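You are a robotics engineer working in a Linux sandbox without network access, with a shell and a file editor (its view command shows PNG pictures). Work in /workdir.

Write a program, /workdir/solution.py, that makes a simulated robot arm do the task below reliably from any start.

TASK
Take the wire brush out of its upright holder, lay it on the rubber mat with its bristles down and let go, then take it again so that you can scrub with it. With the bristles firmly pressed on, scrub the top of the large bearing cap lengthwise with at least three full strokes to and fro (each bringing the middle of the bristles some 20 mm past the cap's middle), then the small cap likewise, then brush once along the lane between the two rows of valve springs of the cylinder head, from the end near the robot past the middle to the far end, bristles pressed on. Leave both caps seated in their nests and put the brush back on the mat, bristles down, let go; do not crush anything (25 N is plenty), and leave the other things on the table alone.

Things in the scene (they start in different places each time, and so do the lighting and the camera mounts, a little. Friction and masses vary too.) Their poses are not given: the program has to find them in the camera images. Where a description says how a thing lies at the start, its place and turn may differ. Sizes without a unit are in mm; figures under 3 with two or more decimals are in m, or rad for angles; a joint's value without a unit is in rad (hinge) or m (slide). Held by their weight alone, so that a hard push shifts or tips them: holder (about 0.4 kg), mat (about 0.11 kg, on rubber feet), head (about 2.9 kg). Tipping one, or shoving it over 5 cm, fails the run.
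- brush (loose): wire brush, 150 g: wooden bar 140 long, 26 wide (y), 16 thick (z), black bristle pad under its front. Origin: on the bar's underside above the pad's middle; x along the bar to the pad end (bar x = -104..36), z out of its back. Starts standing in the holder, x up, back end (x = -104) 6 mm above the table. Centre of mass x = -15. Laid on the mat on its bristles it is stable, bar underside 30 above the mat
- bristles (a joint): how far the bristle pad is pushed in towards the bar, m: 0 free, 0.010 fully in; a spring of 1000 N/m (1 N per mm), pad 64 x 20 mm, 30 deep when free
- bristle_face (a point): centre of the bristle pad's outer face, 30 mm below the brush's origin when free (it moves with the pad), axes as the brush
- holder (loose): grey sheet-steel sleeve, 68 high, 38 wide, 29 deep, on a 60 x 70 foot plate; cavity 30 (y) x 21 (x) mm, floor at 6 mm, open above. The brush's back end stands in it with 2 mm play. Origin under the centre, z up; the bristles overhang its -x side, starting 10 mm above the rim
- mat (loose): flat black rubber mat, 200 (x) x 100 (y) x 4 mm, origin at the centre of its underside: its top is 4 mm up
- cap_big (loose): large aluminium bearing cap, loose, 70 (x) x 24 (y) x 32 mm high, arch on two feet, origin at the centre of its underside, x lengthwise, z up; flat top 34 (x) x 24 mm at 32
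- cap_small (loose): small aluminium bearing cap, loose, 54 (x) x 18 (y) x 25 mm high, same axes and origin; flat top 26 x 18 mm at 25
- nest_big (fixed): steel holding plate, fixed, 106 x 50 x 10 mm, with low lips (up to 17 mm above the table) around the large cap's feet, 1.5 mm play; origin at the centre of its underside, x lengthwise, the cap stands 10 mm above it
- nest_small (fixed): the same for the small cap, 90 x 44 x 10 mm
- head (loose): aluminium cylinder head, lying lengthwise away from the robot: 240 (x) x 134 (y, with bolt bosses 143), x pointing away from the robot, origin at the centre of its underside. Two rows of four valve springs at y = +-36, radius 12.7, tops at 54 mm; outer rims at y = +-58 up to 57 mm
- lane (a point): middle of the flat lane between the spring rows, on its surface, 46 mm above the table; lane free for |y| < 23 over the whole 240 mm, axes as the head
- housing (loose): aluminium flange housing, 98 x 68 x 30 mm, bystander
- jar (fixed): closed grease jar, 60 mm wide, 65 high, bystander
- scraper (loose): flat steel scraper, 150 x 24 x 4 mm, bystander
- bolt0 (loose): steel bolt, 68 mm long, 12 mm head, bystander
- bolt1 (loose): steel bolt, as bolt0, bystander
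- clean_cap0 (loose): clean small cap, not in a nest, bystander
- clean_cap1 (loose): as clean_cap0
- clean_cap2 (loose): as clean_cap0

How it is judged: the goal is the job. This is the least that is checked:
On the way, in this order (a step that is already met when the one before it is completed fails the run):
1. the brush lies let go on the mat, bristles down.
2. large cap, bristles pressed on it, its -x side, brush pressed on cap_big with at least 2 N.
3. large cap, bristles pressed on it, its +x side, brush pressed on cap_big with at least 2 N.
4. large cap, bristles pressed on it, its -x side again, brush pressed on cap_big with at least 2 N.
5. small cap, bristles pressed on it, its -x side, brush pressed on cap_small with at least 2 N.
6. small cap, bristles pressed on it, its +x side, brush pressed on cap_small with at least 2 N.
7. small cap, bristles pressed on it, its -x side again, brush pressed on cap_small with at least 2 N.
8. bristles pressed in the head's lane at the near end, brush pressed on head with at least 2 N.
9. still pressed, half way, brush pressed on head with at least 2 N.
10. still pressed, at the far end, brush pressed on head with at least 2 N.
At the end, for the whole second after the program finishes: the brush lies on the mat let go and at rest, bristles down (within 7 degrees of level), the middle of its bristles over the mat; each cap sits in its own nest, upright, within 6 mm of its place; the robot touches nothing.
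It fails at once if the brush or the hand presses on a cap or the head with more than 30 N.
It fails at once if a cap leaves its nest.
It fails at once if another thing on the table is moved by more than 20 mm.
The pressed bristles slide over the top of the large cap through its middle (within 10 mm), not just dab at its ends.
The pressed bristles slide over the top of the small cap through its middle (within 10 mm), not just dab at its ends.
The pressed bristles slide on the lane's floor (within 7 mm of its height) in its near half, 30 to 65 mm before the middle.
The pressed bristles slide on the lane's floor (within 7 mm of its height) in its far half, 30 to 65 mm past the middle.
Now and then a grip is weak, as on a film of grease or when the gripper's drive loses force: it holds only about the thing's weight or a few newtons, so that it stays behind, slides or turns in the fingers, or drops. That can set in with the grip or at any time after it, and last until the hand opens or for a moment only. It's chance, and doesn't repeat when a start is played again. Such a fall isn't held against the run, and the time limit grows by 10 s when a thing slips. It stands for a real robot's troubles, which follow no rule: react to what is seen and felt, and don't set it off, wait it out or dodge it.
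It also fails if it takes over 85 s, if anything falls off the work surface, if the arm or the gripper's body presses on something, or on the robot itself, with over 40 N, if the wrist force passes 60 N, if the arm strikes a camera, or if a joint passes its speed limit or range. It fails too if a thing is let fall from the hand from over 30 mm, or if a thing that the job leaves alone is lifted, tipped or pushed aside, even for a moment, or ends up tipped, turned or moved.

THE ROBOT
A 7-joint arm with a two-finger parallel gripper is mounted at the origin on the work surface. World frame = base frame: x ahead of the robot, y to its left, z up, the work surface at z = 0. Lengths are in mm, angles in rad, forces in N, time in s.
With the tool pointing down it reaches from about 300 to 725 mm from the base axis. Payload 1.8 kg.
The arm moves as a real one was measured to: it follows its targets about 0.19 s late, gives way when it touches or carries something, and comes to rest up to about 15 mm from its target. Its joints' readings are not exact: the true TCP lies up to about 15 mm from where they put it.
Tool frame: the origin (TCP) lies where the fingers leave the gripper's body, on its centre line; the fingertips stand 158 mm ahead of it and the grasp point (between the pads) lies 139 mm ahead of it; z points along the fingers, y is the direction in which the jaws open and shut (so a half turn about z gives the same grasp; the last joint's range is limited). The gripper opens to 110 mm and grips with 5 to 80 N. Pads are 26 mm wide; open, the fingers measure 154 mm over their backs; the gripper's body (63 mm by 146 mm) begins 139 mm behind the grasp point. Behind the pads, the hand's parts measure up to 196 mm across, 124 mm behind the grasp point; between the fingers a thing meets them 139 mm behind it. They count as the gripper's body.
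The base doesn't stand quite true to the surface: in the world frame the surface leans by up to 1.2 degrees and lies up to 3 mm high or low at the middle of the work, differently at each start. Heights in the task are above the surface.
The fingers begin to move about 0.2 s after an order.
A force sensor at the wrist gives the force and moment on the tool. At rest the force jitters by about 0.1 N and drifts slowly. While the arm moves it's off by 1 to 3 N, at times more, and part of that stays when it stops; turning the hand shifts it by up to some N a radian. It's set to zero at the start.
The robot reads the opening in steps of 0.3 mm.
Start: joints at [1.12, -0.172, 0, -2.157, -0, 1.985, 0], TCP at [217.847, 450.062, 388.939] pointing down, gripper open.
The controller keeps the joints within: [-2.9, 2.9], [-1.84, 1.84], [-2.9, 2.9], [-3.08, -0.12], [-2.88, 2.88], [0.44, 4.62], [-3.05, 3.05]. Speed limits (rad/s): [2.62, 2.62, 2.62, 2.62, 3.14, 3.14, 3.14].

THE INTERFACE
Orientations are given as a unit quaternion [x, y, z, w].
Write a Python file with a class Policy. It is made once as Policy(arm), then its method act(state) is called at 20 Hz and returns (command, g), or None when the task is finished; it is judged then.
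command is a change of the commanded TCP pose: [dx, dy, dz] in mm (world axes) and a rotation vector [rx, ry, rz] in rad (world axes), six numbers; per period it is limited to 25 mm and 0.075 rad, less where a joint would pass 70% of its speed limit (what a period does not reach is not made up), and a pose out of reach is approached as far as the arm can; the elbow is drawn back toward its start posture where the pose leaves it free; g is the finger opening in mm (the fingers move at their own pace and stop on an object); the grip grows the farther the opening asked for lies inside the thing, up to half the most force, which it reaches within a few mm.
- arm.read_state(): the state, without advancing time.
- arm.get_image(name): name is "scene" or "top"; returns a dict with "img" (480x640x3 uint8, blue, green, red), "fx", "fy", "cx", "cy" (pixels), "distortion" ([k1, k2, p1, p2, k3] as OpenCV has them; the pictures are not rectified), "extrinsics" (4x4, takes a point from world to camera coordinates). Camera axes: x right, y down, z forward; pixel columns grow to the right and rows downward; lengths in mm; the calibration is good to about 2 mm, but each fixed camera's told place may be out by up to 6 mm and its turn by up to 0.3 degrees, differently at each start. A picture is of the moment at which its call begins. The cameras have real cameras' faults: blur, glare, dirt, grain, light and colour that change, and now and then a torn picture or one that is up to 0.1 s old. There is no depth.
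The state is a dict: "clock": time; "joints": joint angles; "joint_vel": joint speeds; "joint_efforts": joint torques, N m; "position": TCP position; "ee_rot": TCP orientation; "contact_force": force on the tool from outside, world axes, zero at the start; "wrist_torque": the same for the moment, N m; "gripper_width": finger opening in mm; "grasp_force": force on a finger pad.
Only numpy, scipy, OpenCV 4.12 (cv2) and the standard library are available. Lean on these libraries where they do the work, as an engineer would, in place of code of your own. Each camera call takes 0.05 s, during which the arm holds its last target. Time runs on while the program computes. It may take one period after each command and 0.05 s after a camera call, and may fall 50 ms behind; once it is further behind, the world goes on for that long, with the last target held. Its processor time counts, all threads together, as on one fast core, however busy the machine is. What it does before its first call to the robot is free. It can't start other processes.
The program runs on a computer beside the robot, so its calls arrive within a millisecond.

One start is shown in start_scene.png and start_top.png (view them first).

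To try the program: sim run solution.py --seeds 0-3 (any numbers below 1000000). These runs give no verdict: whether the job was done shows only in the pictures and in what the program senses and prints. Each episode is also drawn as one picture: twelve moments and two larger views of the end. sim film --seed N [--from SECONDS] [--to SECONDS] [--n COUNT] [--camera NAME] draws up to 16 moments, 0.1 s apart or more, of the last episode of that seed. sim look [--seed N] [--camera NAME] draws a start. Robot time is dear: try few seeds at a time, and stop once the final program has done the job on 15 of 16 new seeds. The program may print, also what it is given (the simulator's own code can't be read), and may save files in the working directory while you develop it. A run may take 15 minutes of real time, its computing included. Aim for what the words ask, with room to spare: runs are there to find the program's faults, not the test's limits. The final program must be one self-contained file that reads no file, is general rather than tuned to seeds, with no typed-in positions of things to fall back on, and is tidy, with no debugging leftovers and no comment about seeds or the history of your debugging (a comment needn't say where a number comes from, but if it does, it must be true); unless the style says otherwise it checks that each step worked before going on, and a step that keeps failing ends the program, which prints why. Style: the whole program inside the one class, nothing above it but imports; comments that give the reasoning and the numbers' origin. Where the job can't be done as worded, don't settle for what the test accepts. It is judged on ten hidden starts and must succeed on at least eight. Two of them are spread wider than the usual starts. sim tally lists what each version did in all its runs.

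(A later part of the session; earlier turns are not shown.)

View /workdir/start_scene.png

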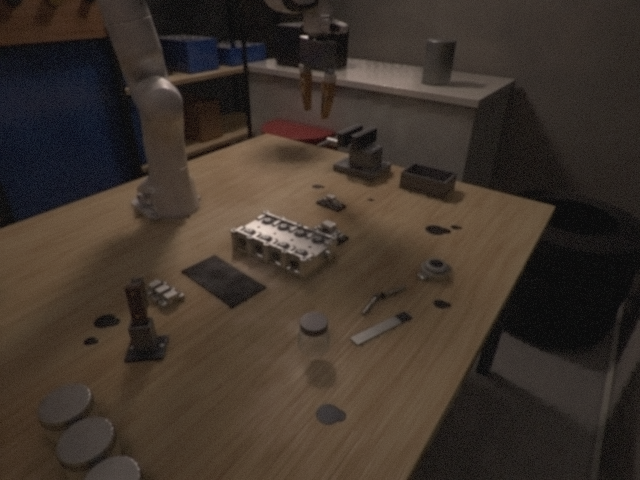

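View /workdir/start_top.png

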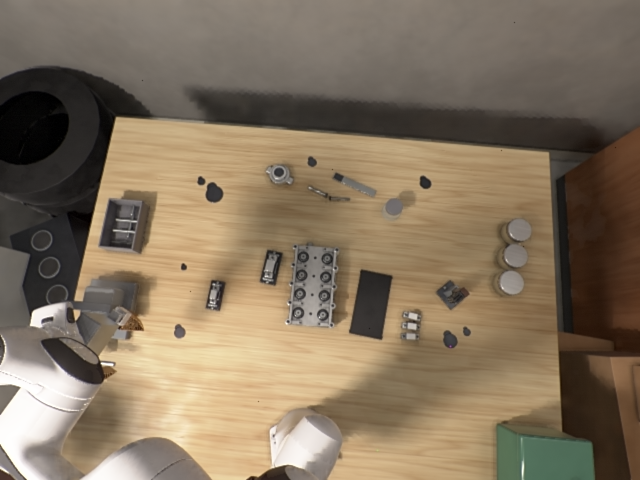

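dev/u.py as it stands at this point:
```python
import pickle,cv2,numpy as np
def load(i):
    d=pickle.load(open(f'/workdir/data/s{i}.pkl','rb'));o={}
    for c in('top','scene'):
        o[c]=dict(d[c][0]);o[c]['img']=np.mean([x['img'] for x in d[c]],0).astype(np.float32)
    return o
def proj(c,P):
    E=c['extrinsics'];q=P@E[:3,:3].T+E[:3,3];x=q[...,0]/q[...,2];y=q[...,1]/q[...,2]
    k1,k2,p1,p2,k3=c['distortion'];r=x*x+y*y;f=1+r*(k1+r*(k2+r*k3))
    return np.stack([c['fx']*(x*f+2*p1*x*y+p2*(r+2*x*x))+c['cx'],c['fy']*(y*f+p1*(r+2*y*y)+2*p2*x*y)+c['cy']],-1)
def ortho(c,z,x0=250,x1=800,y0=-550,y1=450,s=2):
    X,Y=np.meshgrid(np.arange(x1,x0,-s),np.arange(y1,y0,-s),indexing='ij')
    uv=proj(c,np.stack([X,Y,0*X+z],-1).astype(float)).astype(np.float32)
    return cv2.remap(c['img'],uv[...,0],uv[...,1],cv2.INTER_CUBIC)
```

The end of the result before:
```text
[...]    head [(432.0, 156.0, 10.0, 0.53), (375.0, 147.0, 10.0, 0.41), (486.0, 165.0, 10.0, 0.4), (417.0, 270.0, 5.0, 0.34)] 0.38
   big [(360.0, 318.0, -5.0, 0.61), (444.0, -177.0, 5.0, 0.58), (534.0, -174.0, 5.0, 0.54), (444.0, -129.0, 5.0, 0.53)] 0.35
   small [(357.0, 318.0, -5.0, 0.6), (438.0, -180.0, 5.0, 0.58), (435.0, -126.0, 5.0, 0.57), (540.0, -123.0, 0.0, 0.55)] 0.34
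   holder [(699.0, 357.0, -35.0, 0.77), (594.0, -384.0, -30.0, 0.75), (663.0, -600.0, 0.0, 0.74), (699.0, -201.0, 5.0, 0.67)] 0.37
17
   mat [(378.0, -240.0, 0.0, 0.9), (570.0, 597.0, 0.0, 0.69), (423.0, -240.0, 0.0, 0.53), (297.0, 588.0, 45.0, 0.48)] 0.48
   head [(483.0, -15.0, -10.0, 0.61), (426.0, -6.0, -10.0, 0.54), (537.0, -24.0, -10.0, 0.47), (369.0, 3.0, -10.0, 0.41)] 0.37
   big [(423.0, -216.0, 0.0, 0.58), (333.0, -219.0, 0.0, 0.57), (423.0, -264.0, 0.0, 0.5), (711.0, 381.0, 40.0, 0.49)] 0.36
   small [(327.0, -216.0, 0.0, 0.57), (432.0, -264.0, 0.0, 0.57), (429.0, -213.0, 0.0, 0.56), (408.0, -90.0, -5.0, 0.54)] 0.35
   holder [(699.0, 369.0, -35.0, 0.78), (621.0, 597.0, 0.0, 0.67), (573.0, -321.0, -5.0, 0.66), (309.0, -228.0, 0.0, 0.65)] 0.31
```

```bash
cd /workdir/dev; python3 -c "
from u import *
def patch(c,x,y,yaw,z,hx,hy,s=.25):
    a,b=np.meshgrid(np.arange(hx,-hx,-s),np.arange(hy,-hy,-s),indexing='ij');yaw=np.radians(yaw)
    P=np.stack([x+a*np.cos(yaw)-b*np.sin(yaw),y+a*np.sin(yaw)+b*np.cos(yaw),0*a+z],-1)
    uv=proj(c,P).astype(np.float32);return cv2.remap(c['img'],uv[...,0],uv[...,1],cv2.INTER_CUBIC)
big=[(1,639,303,-10),(5,468,165,-20),(6,417,165,-5),(7,537,189,20),(9,609,300,10),(11,558,249,5)]
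sm=[(1,495,372,20),(4,390,402,-15),(6,576,336,0),(8,336,291,-10),(10,579,345,20),(14,408,168,-5)]
ho=[(0,540,-339,-35),(1,546,-345,20),(3,603,-324,20),(7,570,-228,-5),(11,414,-411,-45),(15,558,-333,40)]
r=[np.hstack([patch(load(i)['top'],x,y,a,12,64,36) for i,x,y,a in L]) for L in (big,sm)]
r.append(np.hstack([patch(load(i)['top'],x,y,a,4,72,72,.5) for i,x,y,a in ho]))
r.append(np.hstack([patch(load(i)['top'],x,y,a,50,136,72,.5) for i,x,y,a in [(1,537,147,0),(2,546,36,0),(7,597,-72,0),(8,510,-12,0),(12,597,111,0),(11,519,-99,5)]]))
cv2.imwrite('a.png',np.vstack(r).clip(0,255).astype(np.uint8))
"
```

View /workdir/dev/a.png

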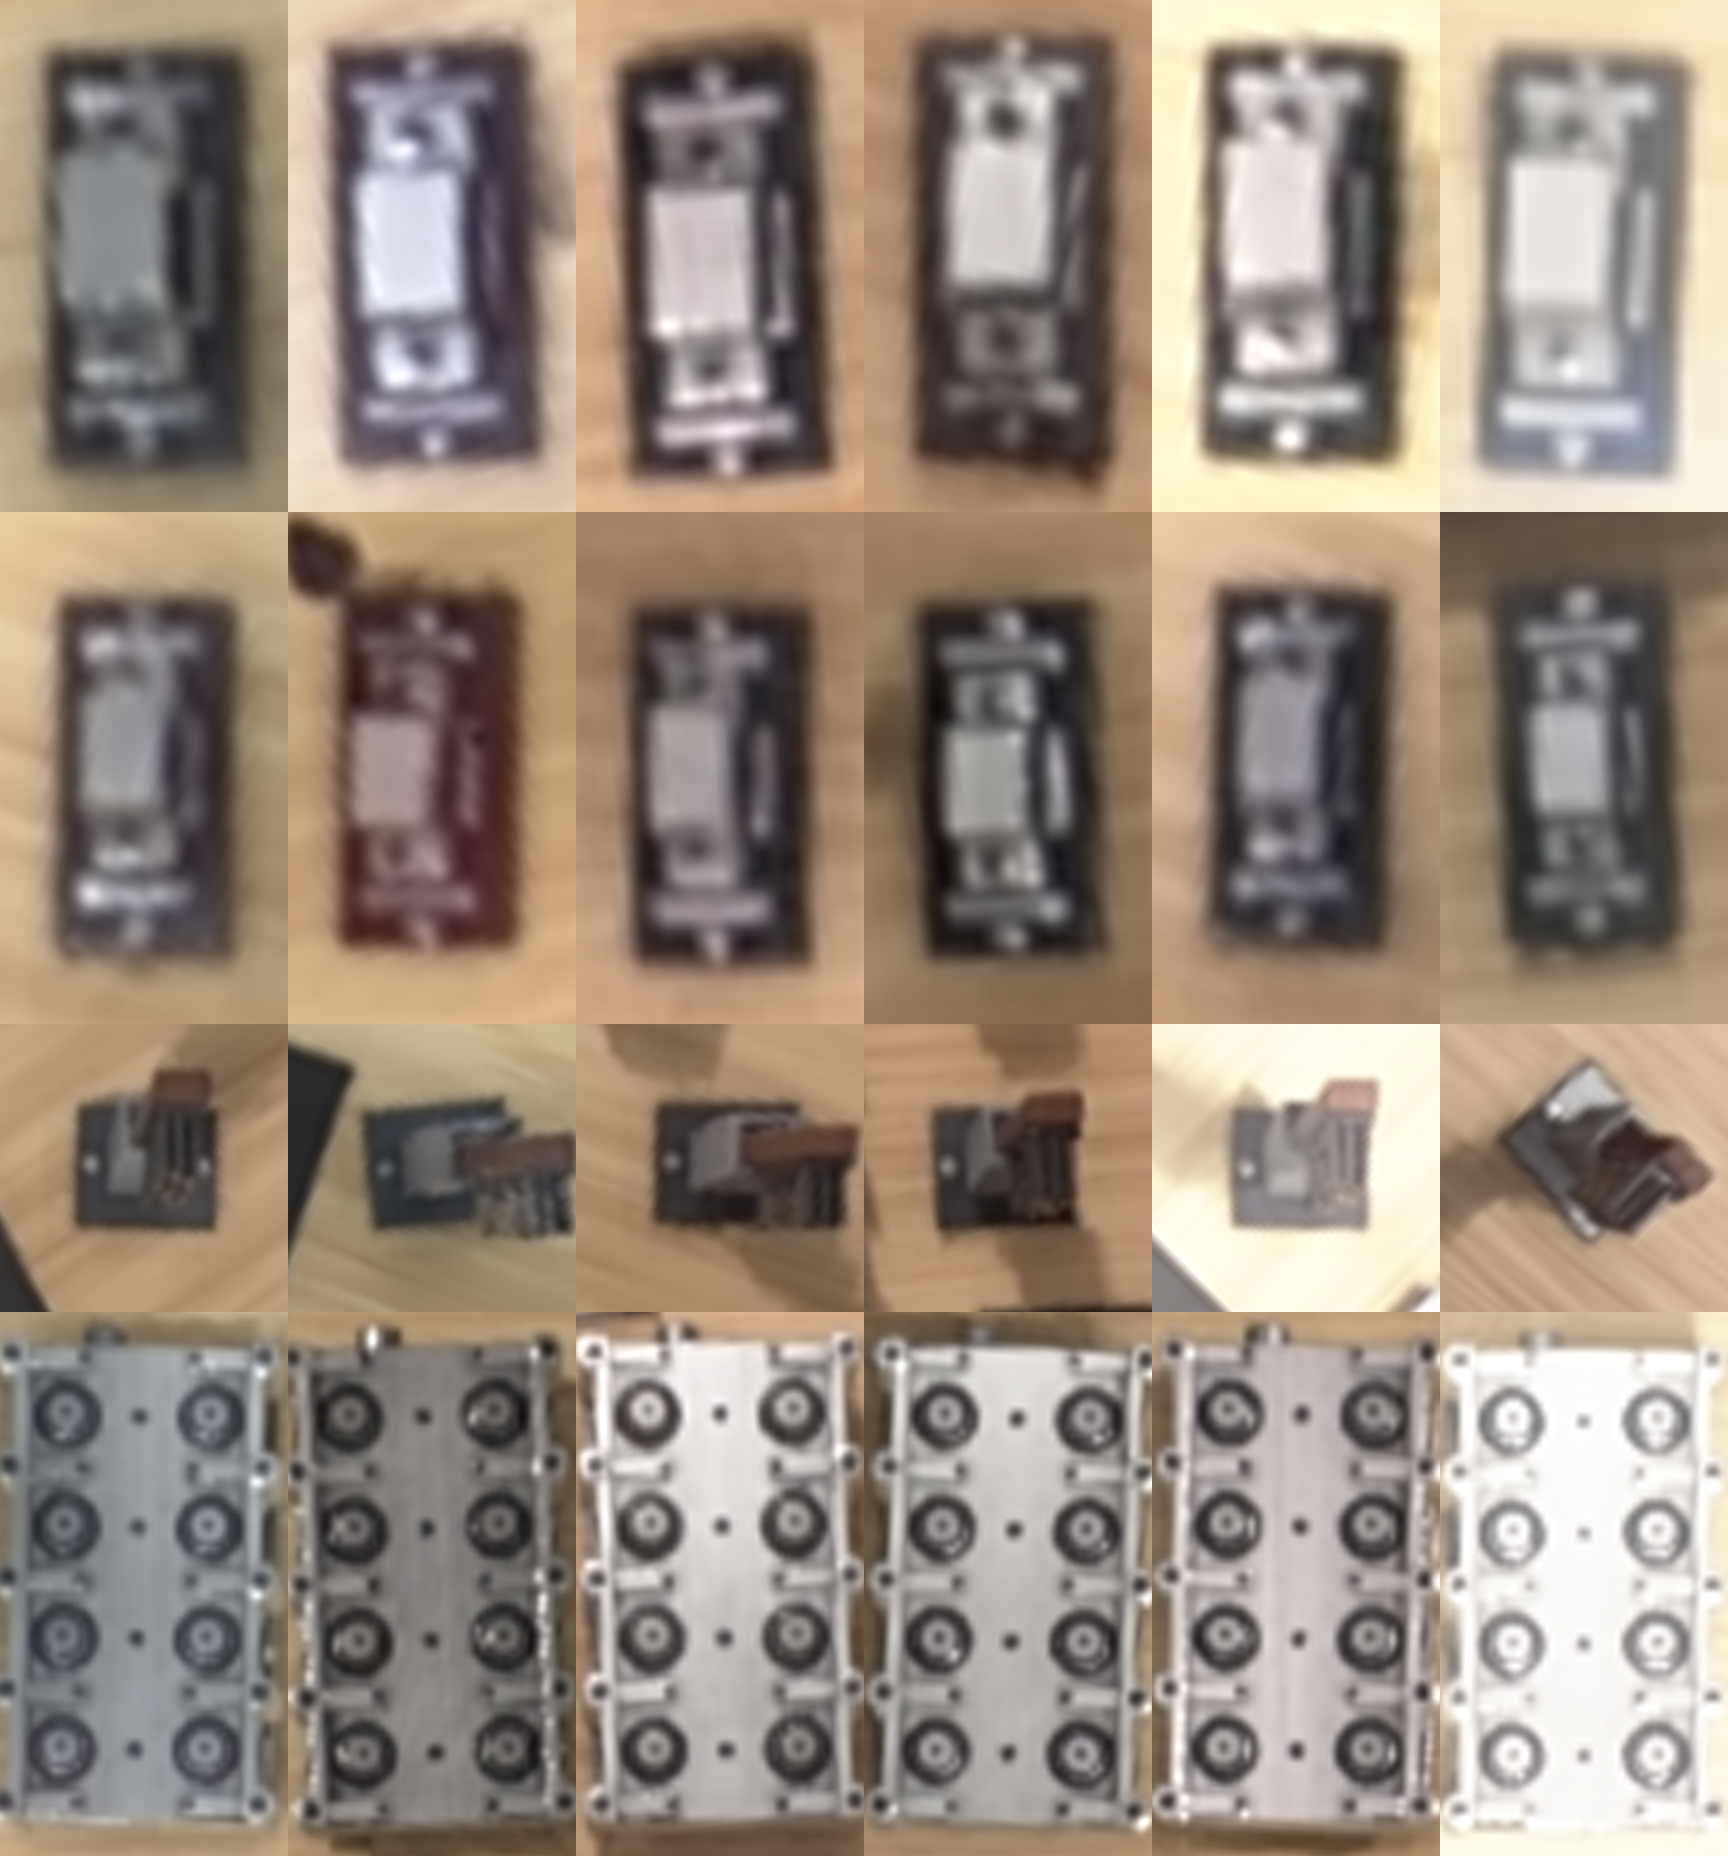

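```bash
cd /workdir/dev; cat > vis.py <<'E'
import itertools
import cv2
import numpy as np
from scipy.spatial.transform import Rotation


class Vis:
    # Corner i of a block is (x, y, z) = bits (4, 2, 1) of i.
    FACES = np.array([[0, 1, 3, 2], [4, 6, 7, 5], [0, 4, 5, 1], [2, 3, 7, 6], [0, 2, 6, 4], [1, 5, 7, 3]])
    # Rows: the two corners of an edge, then the two faces that meet in it.
    EDGES = np.array([[0, 1, 0, 2], [2, 3, 0, 3], [4, 5, 1, 2], [6, 7, 1, 3], [0, 2, 0, 4], [1, 3, 0, 5],
                      [4, 6, 1, 4], [5, 7, 1, 5], [0, 4, 2, 4], [1, 5, 2, 5], [2, 6, 3, 4], [3, 7, 3, 5]])

    @staticmethod
    def block(xs, ys, zs):
        return np.array(list(itertools.product(xs, ys, zs)), float)

    @staticmethod
    def turn(axis, angle):
        return Rotation.from_euler(axis, angle).as_matrix()

    def view(self, shots):
        v = dict(shots[0])
        img = np.mean([s["img"] for s in shots], axis=0, dtype=np.float32)
        E = v["extrinsics"]
        v["eye"] = -E[:3, :3].T @ E[:3, 3]
        v["log"] = cv2.log(img + np.float32(0.15 * img[::8, ::8].mean() + 2))
        soft = cv2.GaussianBlur(v["log"], (0, 0), 0.7)
        v["grad"] = [cv2.Sobel(soft, -1, i, 1 - i, scale=1 / 8) for i in (1, 0)]
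        return v

    @staticmethod
    def project(v, P):
        E = v["extrinsics"]
        c = (P.reshape(-1, 3) @ E[:3, :3].T + E[:3, 3]).astype(np.float32)
        x, y = c[:, 0] / c[:, 2], c[:, 1] / c[:, 2]
        k1, k2, p1, p2, k3 = (float(k) for k in v["distortion"])
        r = x * x + y * y
        f = 1 + r * (k1 + r * (k2 + r * k3))
        u = v["fx"] * (x * f + 2 * p1 * x * y + p2 * (r + 2 * x * x)) + v["cx"]
        w = v["fy"] * (y * f + 2 * p2 * x * y + p1 * (r + 2 * y * y)) + v["cy"]
        return u.reshape(P.shape[:-1]), w.reshape(P.shape[:-1])

    def outline(self, v, blocks, screens=(), balls=()):
        every = np.array(list(blocks) + list(screens))
        quad = every[:, self.FACES]
        mid = quad.mean(2)
        normal = np.cross(quad[:, :, 2] - quad[:, :, 0], quad[:, :, 3] - quad[:, :, 1])
        normal *= np.sign(np.sum(normal * (mid - every.mean(1)[:, None]), -1, keepdims=True))
        normal /= np.linalg.norm(normal, axis=-1, keepdims=True)
        height = np.sum(normal * (v["eye"] - mid), -1)
        pieces = []
        for corners, front in zip(blocks, height > 0):
            for i, j, f, g in self.EDGES:
                n = int(np.linalg.norm(corners[j] - corners[i]) / 13 + 0.6)
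                if front[f] != front[g] and n:
                    pts = corners[i] + np.arange(n + 1)[:, None] / n * (corners[j] - corners[i])
                    pieces.append(np.stack([pts[:-1], pts[1:]], 1))
        pieces = np.concatenate(pieces)
        ray = pieces.mean(1) - v["eye"]
        rate = np.einsum("sk,bfk->sbf", ray, normal)
        cut = -(height + 0.3) / np.where(rate == 0, 1e-9, rate)
        enter = np.where(rate < 0, cut, 0).max(2)
        leave = np.where(rate > 0, cut, 1).min(2)
        hidden = (enter < np.minimum(leave, 1)).any(1)
        for centre, radius in balls:
            along = np.clip(ray @ (centre - v["eye"]) / np.sum(ray * ray, 1), 0, 1)
            hidden |= np.linalg.norm(v["eye"] + along[:, None] * ray - centre, axis=1) < radius
        return pieces[~hidden]

    def contrast(self, v, pieces, empty=None):
        u, w = self.project(v, pieces)
        du, dw = u[..., 1] - u[..., 0], w[..., 1] - w[..., 0]
        length = np.hypot(du, dw) + 1e-6
        nu, nw = (dw / length)[..., None], (-du / length)[..., None]
        spots = [(u[..., 0] + t * du, w[..., 0] + t * dw) for t in (0.17, 0.5, 0.83)]

        def across(view):
            gu, gw = (sum(cv2.remap(g, a, b, cv2.INTER_LINEAR) for a, b in spots) for g in view["grad"])
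            return (gu * nu + gw * nw) / 3

        now = across(v)
        size = np.einsum("nsk,nsk->ns", now, now)
        if empty is not None:
            now -= across(empty)
            size = np.minimum(size, np.einsum("nsk,nsk->ns", now, now))
        size = np.sqrt(size)
        return np.sum(length * size / (size + 0.2), 1) / length.sum(1)

    def fit(self, targets, pivot, moves, counts, pull=0.0):
        """targets: (view, pieces, empty). moves: rows of one grid step as (shift, rotvec)."""
        moves = np.array(moves, float)

        def rate(steps):
            m = steps @ moves
            R = Rotation.from_rotvec(m[:, 3:]).as_matrix()
            total = 0
            for v, pieces, empty in targets:
                P = (pieces.reshape(-1, 3) - pivot) @ R.transpose(0, 2, 1) + (pivot + m[:, :3])[:, None]
                total = total + self.contrast(v, P.reshape(len(m), -1, 2, 3), empty)
            return total / len(targets)

        grid = np.array(list(itertools.product(*[range(-n, n + 1) for n in counts])), float)
        scores = rate(grid)
        best = grid[np.argmax(scores - pull * np.sum((grid / np.maximum(counts, 1)) ** 2, 1))]
        usual = np.median(scores)
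        near = np.array(list(itertools.product((-1, 0, 1), repeat=len(counts))), float)
        for size in (0.5, 0.3, 0.15):
            scores = rate(best + size * near)
            best = best + size * near[np.argmax(scores)]
        return best @ moves, scores.max(), usual

    def solid(self, name):
        b = self.block
        if name == "mat":
            return [b((-100, 100), (-50, 50), (0, 4))]
        if name == "big":
            return [b((-53, 53), (-25, 25), (0, 10)), b((-17, 17), (-12, 12), (39, 42))]
        if name == "small":
            return [b((-45, 45), (-22, 22), (0, 10)), b((-13, 13), (-9, 9), (32, 35))]
        if name == "head":
            return [b((-120, 120), (-62, 62), (0, 50))]
        return [b((-30, 30), (-35, 35), (0, 5)), b((-14.5, 14.5), (-19, 19), (5, 68)),
                b((-8, 8), (-13, 13), (68, 146)), b((-38, -8), (-10, 10), (78, 142))]

    def placed(self, name, x, y, yaw):
        return [c @ self.turn("z", yaw).T + (x, y, 0) for c in self.solid(name)]

    def plan_view(self, v, centre, yaw, z, half, cell):
        a, b = np.meshgrid(*[np.arange(-n, n + 1) * cell for n in half], indexing="ij")
        P = np.stack([a, b, 0 * a], -1) @ self.turn("z", yaw).T + (centre[0], centre[1], z)
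        return cv2.remap(v["grey"], *self.project(v, P), cv2.INTER_LINEAR), P

    @staticmethod
    def springs(cell):
        x, y = np.meshgrid(np.arange(-int(108 / cell), int(108 / cell) + 1) * cell,
                           np.arange(-int(54 / cell), int(54 / cell) + 1) * cell, indexing="ij")
        r = np.hypot(abs(abs(x) - 56) - 28, abs(y) - 36)
        return -np.exp(-((r - 13.5) / 4) ** 2).astype(np.float32)

    def survey(self, top, scene):
        top["grey"] = top["log"].mean(2)
        cell = 3.0
        plates = {"mat": (100, 50), "big": (53, 25), "small": (45, 22), "holder": (30, 35)}
        found = {name: [] for name in (*plates, "head")}
        rings = self.springs(cell)
        flat, P = self.plan_view(top, (520, 0), 0, 7, (190, 190), cell)
        for yaw in np.radians(np.arange(-42, 43, 6)):
            M = cv2.getRotationMatrix2D((190, 190), -np.degrees(yaw), 1)
            img = cv2.warpAffine(flat, M, flat.shape, borderMode=cv2.BORDER_REPLICATE)
            a, b = np.meshgrid(*[np.arange(-190, 191) * cell] * 2, indexing="ij")
            X, Y = 520 + a * np.cos(yaw) - b * np.sin(yaw), a * np.sin(yaw) + b * np.cos(yaw)
            inside = ((X > 220) & (np.hypot(X, Y) < 860) & (np.hypot(a, b) < 560)).astype(np.float32)
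            gx, gy = cv2.Sobel(img, -1, 0, 1, scale=1 / 8), cv2.Sobel(img, -1, 1, 0, scale=1 / 8)
            for name in found:
                if name == "head":
                    s = cv2.matchTemplate(img, rings, cv2.TM_CCOEFF_NORMED)
                    s = np.pad(s, [(n // 2, n // 2) for n in rings.shape])
                else:
                    i, j = (round(h / cell) for h in plates[name])
                    ex, ey = cv2.blur(gx, (2 * j - 1, 1)), cv2.blur(gy, (1, 2 * i - 1))
                    sides = [cv2.sqrt(np.maximum(e, 0)) for e in (np.roll(ex, -i, 0), -np.roll(ex, i, 0),
                                                                  np.roll(ey, -j, 1), -np.roll(ey, j, 1))]
                    s = sum(sides) / 4
                    if name != "holder":
                        s = s + np.minimum.reduce(sides)
                s *= inside
                for _ in range(1 if name in ("mat", "head") else 5):
                    _, peak, _, (j, i) = cv2.minMaxLoc(s)
                    found[name].append((peak, X[i, j], Y[i, j], yaw))
                    cv2.circle(s, (j, i), 13, 0, -1)
        return found
E
cat > t1.py <<'E'
from u import *;from vis import *;import time
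cv2.setNumThreads(1)
V=Vis()
for i in range(18):
    d=pickle.load(open(f'../data/s{i}.pkl','rb'));t=time.time()
    top,sc=V.view(d['top'][:3]),V.view(d['scene'])
    f=V.survey(top,sc);print(i,time.time()-t)
    for n,L in f.items():
        o=[]
        for c in sorted(L,reverse=True):
            if all(np.hypot(c[1]-k[1],c[2]-k[2])>30 for k in o):o.append(c)
        print('  ',n,['%.2f %.0f %.0f %.0f'%(c[0],c[1],c[2],np.degrees(c[3])) for c in o[:5]])
E
OMP_NUM_THREADS=1 python3 t1.py
```

```text
0 0.27963709831237793
   mat ['1.00 516 -211 -6', '0.42 514 -175 18', '0.35 569 -162 42']
   big ['0.85 553 201 0', '0.70 727 380 42', '0.48 745 -81 0', '0.47 660 -50 36', '0.46 601 -45 36']
   small ['0.59 663 -79 -12', '0.57 549 -69 -6', '0.56 673 -6 0', '0.55 606 -73 -12', '0.54 613 0 0']
   holder ['0.44 540 -341 -36', '0.35 709 367 -42', '0.31 449 -187 -12', '0.30 583 -230 -6', '0.28 766 -54 0']
   head ['0.69 610 -37 -6', '0.44 553 -36 0', '0.28 781 -114 -42', '0.27 491 -36 6', '0.27 745 3 -36']
1 0.285752534866333
   mat ['1.07 481 -243 0']
   big ['0.81 639 304 -6', '0.66 712 383 42', '0.54 598 108 0', '0.53 485 370 18', '0.46 542 99 18']
   small ['0.82 493 373 18', '0.60 315 -391 42', '0.59 547 195 0', '0.56 487 196 6', '0.55 604 193 -6']
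   holder ['0.38 549 -345 24', '0.32 550 -255 0', '0.31 412 -231 0', '0.31 700 354 6', '0.30 310 -426 0']
   head ['0.72 547 156 0', '0.25 286 328 -42', '0.23 250 363 -36', '0.23 701 -305 -30', '0.23 317 470 18']
2 0.28693723678588867
   mat ['1.08 489 -241 -6']
   big ['0.99 579 190 -12', '0.64 727 380 42', '0.62 622 90 0', '0.60 463 82 6', '0.53 638 -349 -42']
   small ['0.74 554 79 6', '0.72 497 76 6', '0.72 613 81 0', '0.68 592 175 18', '0.67 642 -348 -36']
   holder ['0.45 640 -327 0', '0.36 422 -246 -6', '0.35 556 -233 -6', '0.34 721 201 0', '0.34 319 -432 0']
   head ['0.63 556 39 0', '0.29 543 121 12', '0.25 311 475 30', '0.24 681 108 -18', '0.24 300 418 -30']
3 0.28600192070007324
   mat ['1.09 451 -183 0', '0.45 646 -21 30', '0.41 706 -38 -30', '0.39 538 97 -42']
   big ['0.69 523 172 -6', '0.52 519 41 18', '0.52 638 54 18', '0.52 580 48 18', '0.51 593 -1 -36']
   small ['0.69 694 60 0', '0.65 579 45 6', '0.61 635 52 12', '0.59 646 -21 0', '0.57 587 -29 12']
   holder ['0.41 607 -325 18', '0.35 382 -198 0', '0.34 313 -438 0', '0.29 755 168 -12', '0.29 499 173 18']
   head ['0.68 639 16 6', '0.32 583 9 0', '0.29 640 108 -6', '0.26 706 107 -18', '0.25 796 12 -12']
4 0.3060605525970459
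   mat ['1.10 454 -207 0']
   big ['0.88 576 353 6', '0.71 400 408 -6', '0.68 714 372 42', '0.67 676 354 0', '0.62 724 -18 0']
   small ['0.92 390 405 -18', '0.67 673 69 0', '0.63 616 72 0', '0.61 730 66 0', '0.59 579 -392 -42']
   holder ['0.43 578 -371 -42', '0.34 523 -195 0', '0.33 697 361 -36', '0.30 385 -195 0', '0.29 307 -438 0']
   head ['0.66 673 30 0', '0.34 559 28 6', '0.32 727 23 -12', '0.29 750 111 -24', '0.27 796 -62 18']
5 0.30243349075317383
   mat ['1.00 502 -167 -6', '0.39 501 -21 30', '0.37 519 200 36']
   big ['0.95 469 165 -18', '0.65 720 374 42', '0.52 623 -347 -42', '0.51 492 57 18', '0.50 420 50 -6']
   small ['0.89 605 244 -18', '0.70 433 48 0', '0.69 490 54 6', '0.68 547 60 0', '0.63 627 -352 -36']
   holder ['0.43 628 -327 0', '0.33 435 -175 -6', '0.31 703 364 -42', '0.31 574 -159 0', '0.28 717 393 -18']
   head ['0.75 494 15 6', '0.41 436 7 12', '0.30 510 -98 -6', '0.27 324 -60 42', '0.25 615 89 -18']
6 0.27679872512817383
   mat ['1.07 420 -279 6', '0.39 450 128 -42']
   big ['1.04 415 165 0', '0.69 716 374 42', '0.55 397 47 6', '0.55 577 336 0', '0.54 514 57 6']
   small ['0.94 574 339 0', '0.66 406 39 0', '0.64 409 -36 0', '0.63 526 -27 6', '0.61 519 49 12']
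   holder ['0.40 589 -235 24', '0.35 487 -285 0', '0.33 349 -270 0', '0.33 699 363 -36', '0.30 313 -438 6']
   head ['0.74 465 6 6', '0.48 520 9 0', '0.39 407 -3 12', '0.26 605 -21 -30', '0.24 642 -53 -42']
7 0.20633649826049805
   mat ['1.04 400 -249 0', '0.38 656 -71 42']
   big ['0.84 540 190 18', '0.64 484 -34 6', '0.60 718 376 42', '0.57 277 -391 -42', '0.55 559 -30 0']
   small ['0.64 553 -114 0', '0.62 551 -39 6', '0.61 582 311 -42', '0.61 667 -36 0', '0.60 670 -111 6']
   holder ['0.50 571 -225 0', '0.37 466 -240 0', '0.37 331 -258 0', '0.31 313 -435 0', '0.31 703 364 -42']
   head ['0.71 610 -75 0', '0.47 669 -72 6', '0.32 766 -96 -18', '0.31 715 -78 -12', '0.28 576 31 -24']
8 0.1982743740081787
   mat ['1.04 453 -180 -6', '0.44 443 -212 -30', '0.42 597 94 42', '0.39 517 51 -42']
   big ['1.00 665 166 6', '0.75 718 372 42', '0.56 342 290 -6', '0.53 456 46 -42', '0.52 446 -56 12']
   small ['0.85 334 294 -6', '0.69 514 -54 -6', '0.68 456 -52 6', '0.68 571 -55 6', '0.63 459 24 -6']
   holder ['0.49 516 -301 24', '0.36 385 -189 0', '0.35 703 360 -42', '0.32 520 -198 0', '0.30 643 156 0']
   head ['0.68 517 -15 0', '0.37 573 -13 6', '0.29 692 -64 18', '0.27 677 -3 12', '0.27 785 -27 30']
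9 0.19848918914794922
   mat ['0.97 533 -137 -6', '0.39 461 115 30', '0.37 516 81 42']
   big ['0.91 612 302 6', '0.69 722 376 42', '0.54 687 344 42', '0.46 573 -331 -42', '0.46 539 162 6']
   small ['0.81 449 307 24', '0.70 529 153 0', '0.69 471 149 6', '0.67 415 144 0', '0.63 600 286 -18']
   holder ['0.43 565 -324 30', '0.34 597 -159 -6', '0.33 712 348 0', '0.33 460 -144 0', '0.31 574 -360 0']
   head ['0.73 475 110 6', '0.48 418 108 0', '0.24 404 230 -42', '0.24 651 143 -30', '0.24 266 -334 -36']
10 0.19956684112548828
   mat ['1.03 421 -96 0', '0.48 638 348 30']
   big ['0.82 396 313 18', '0.71 720 374 42', '0.54 590 348 18', '0.52 670 354 6', '0.49 596 -405 -24']
   small ['0.92 580 345 24', '0.68 400 156 0', '0.64 514 171 6', '0.63 454 164 12', '0.62 523 96 0']
   holder ['0.42 581 -379 -24', '0.34 705 362 -42', '0.33 352 -108 0', '0.32 490 -114 0', '0.30 716 390 -18']
   head ['0.72 461 127 6', '0.25 762 95 -6', '0.25 777 -17 24', '0.23 334 -503 -42', '0.22 341 432 42']
11 0.19750165939331055
   mat ['0.77 403 -285 0', '0.34 650 -77 24', '0.33 532 -87 30', '0.30 393 -322 -30', '0.29 651 361 42']
   big ['0.72 559 252 0', '0.55 709 372 42', '0.49 679 360 0', '0.41 349 -414 0', '0.41 592 333 0']
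   small ['0.76 604 333 0', '0.48 586 -136 12', '0.47 684 354 12', '0.44 575 -33 6', '0.44 529 -141 0']
   holder ['0.36 412 -411 -42', '0.27 337 -300 0', '0.26 692 362 -42', '0.24 472 -273 0', '0.22 586 -48 30']
   head ['0.76 525 -102 6', '0.44 583 -99 0', '0.27 599 -176 18', '0.26 345 -82 -18', '0.25 353 -127 -36']
12 0.19823408126831055
   mat ['1.19 502 -117 0', '0.42 376 375 42']
   big ['0.87 338 342 -12', '0.69 720 378 42', '0.62 292 390 0', '0.56 499 399 0', '0.53 601 121 -42']
   small ['0.80 506 393 18', '0.68 609 75 -6', '0.68 550 153 0', '0.67 667 75 -6', '0.63 669 150 -6']
   holder ['0.38 433 -129 0', '0.37 491 -391 -24', '0.35 571 -129 0', '0.34 316 356 -6', '0.34 705 366 -36']
   head ['0.70 610 114 0', '0.49 553 117 -6', '0.25 246 447 -24', '0.25 745 70 -36', '0.25 636 2 -30']
13 0.1986982822418213
   mat ['1.00 579 -99 6']
   big ['0.48 723 380 42', '0.47 646 134 42', '0.46 571 384 0', '0.44 587 137 42', '0.42 627 -339 -42']
   small ['0.65 595 183 0', '0.61 655 180 0', '0.58 415 177 0', '0.57 712 180 0', '0.52 629 -345 -42']
   holder ['0.41 631 -318 0', '0.33 649 -108 0', '0.29 505 -90 0', '0.27 550 87 0', '0.25 709 367 -42']
   head ['0.64 652 141 0', '0.51 596 146 -6', '0.36 542 138 6', '0.29 577 226 24', '0.27 498 244 -18']
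14 0.2985098361968994
   mat ['1.00 417 -65 -6', '0.48 613 212 24', '0.42 745 137 -36', '0.38 550 271 -42', '0.36 633 340 42']
   big ['0.66 436 168 0', '0.65 540 336 -6', '0.65 714 381 42', '0.54 526 129 0', '0.52 548 166 42']
   small ['0.68 556 213 0', '0.64 613 213 0', '0.62 672 213 -6', '0.60 673 138 -6', '0.57 613 138 -6']
   holder ['0.36 505 -268 30', '0.31 698 368 -36', '0.29 349 -45 -6', '0.28 459 153 6', '0.28 310 -432 0']
   head ['0.73 613 174 0', '0.26 649 64 30', '0.25 794 126 -30', '0.25 791 234 36', '0.25 748 135 -36']
15 0.22769856452941895
   mat ['1.00 599 -91 6', '0.46 454 18 30', '0.39 371 129 36', '0.39 391 29 -30', '0.39 519 -64 -42']
   big ['0.68 718 380 42', '0.66 450 205 18', '0.56 367 -4 6', '0.53 381 53 -36', '0.52 494 67 -36']
   small ['0.73 493 326 18', '0.71 451 15 0', '0.70 508 21 0', '0.67 394 9 0', '0.61 502 96 0']
   holder ['0.34 532 -110 6', '0.33 702 368 -36', '0.32 554 -329 42', '0.32 465 160 24', '0.32 418 149 -6']
   head ['0.76 448 53 6', '0.48 504 61 12', '0.27 604 47 -12', '0.26 369 -63 30', '0.26 616 131 42']
16 0.19721221923828125
   mat ['1.04 490 -153 0', '0.47 430 198 30']
   big ['0.78 499 348 -12', '0.74 713 368 42', '0.60 434 340 24', '0.54 366 318 -6', '0.53 429 166 -36']
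   small ['0.92 358 321 0', '0.66 430 199 6', '0.63 385 115 12', '0.63 372 189 12', '0.60 592 -404 -42']
   holder ['0.40 590 -383 -30', '0.36 421 -141 0', '0.34 559 -162 0', '0.34 698 357 -36', '0.33 521 352 -12']
   head ['0.68 437 160 6', '0.24 705 -316 -36', '0.24 296 283 -6', '0.23 431 56 -12', '0.22 305 468 30']
17 0.19555211067199707
   mat ['0.98 379 -240 0', '0.44 481 -50 -30']
   big ['0.71 712 383 42', '0.68 447 279 -18', '0.58 478 363 0', '0.50 460 36 -6', '0.48 478 -19 36']
   small ['0.77 490 363 0', '0.69 491 24 -12', '0.68 550 15 0', '0.65 436 30 0', '0.61 424 -42 0']
   holder ['0.45 574 -322 -6', '0.36 697 372 -36', '0.35 489 322 -24', '0.34 448 -252 0', '0.32 310 -231 0']
   head ['0.71 488 -15 -6', '0.36 430 -9 0', '0.28 307 -59 36', '0.26 623 25 -36', '0.24 665 -18 -42']
```

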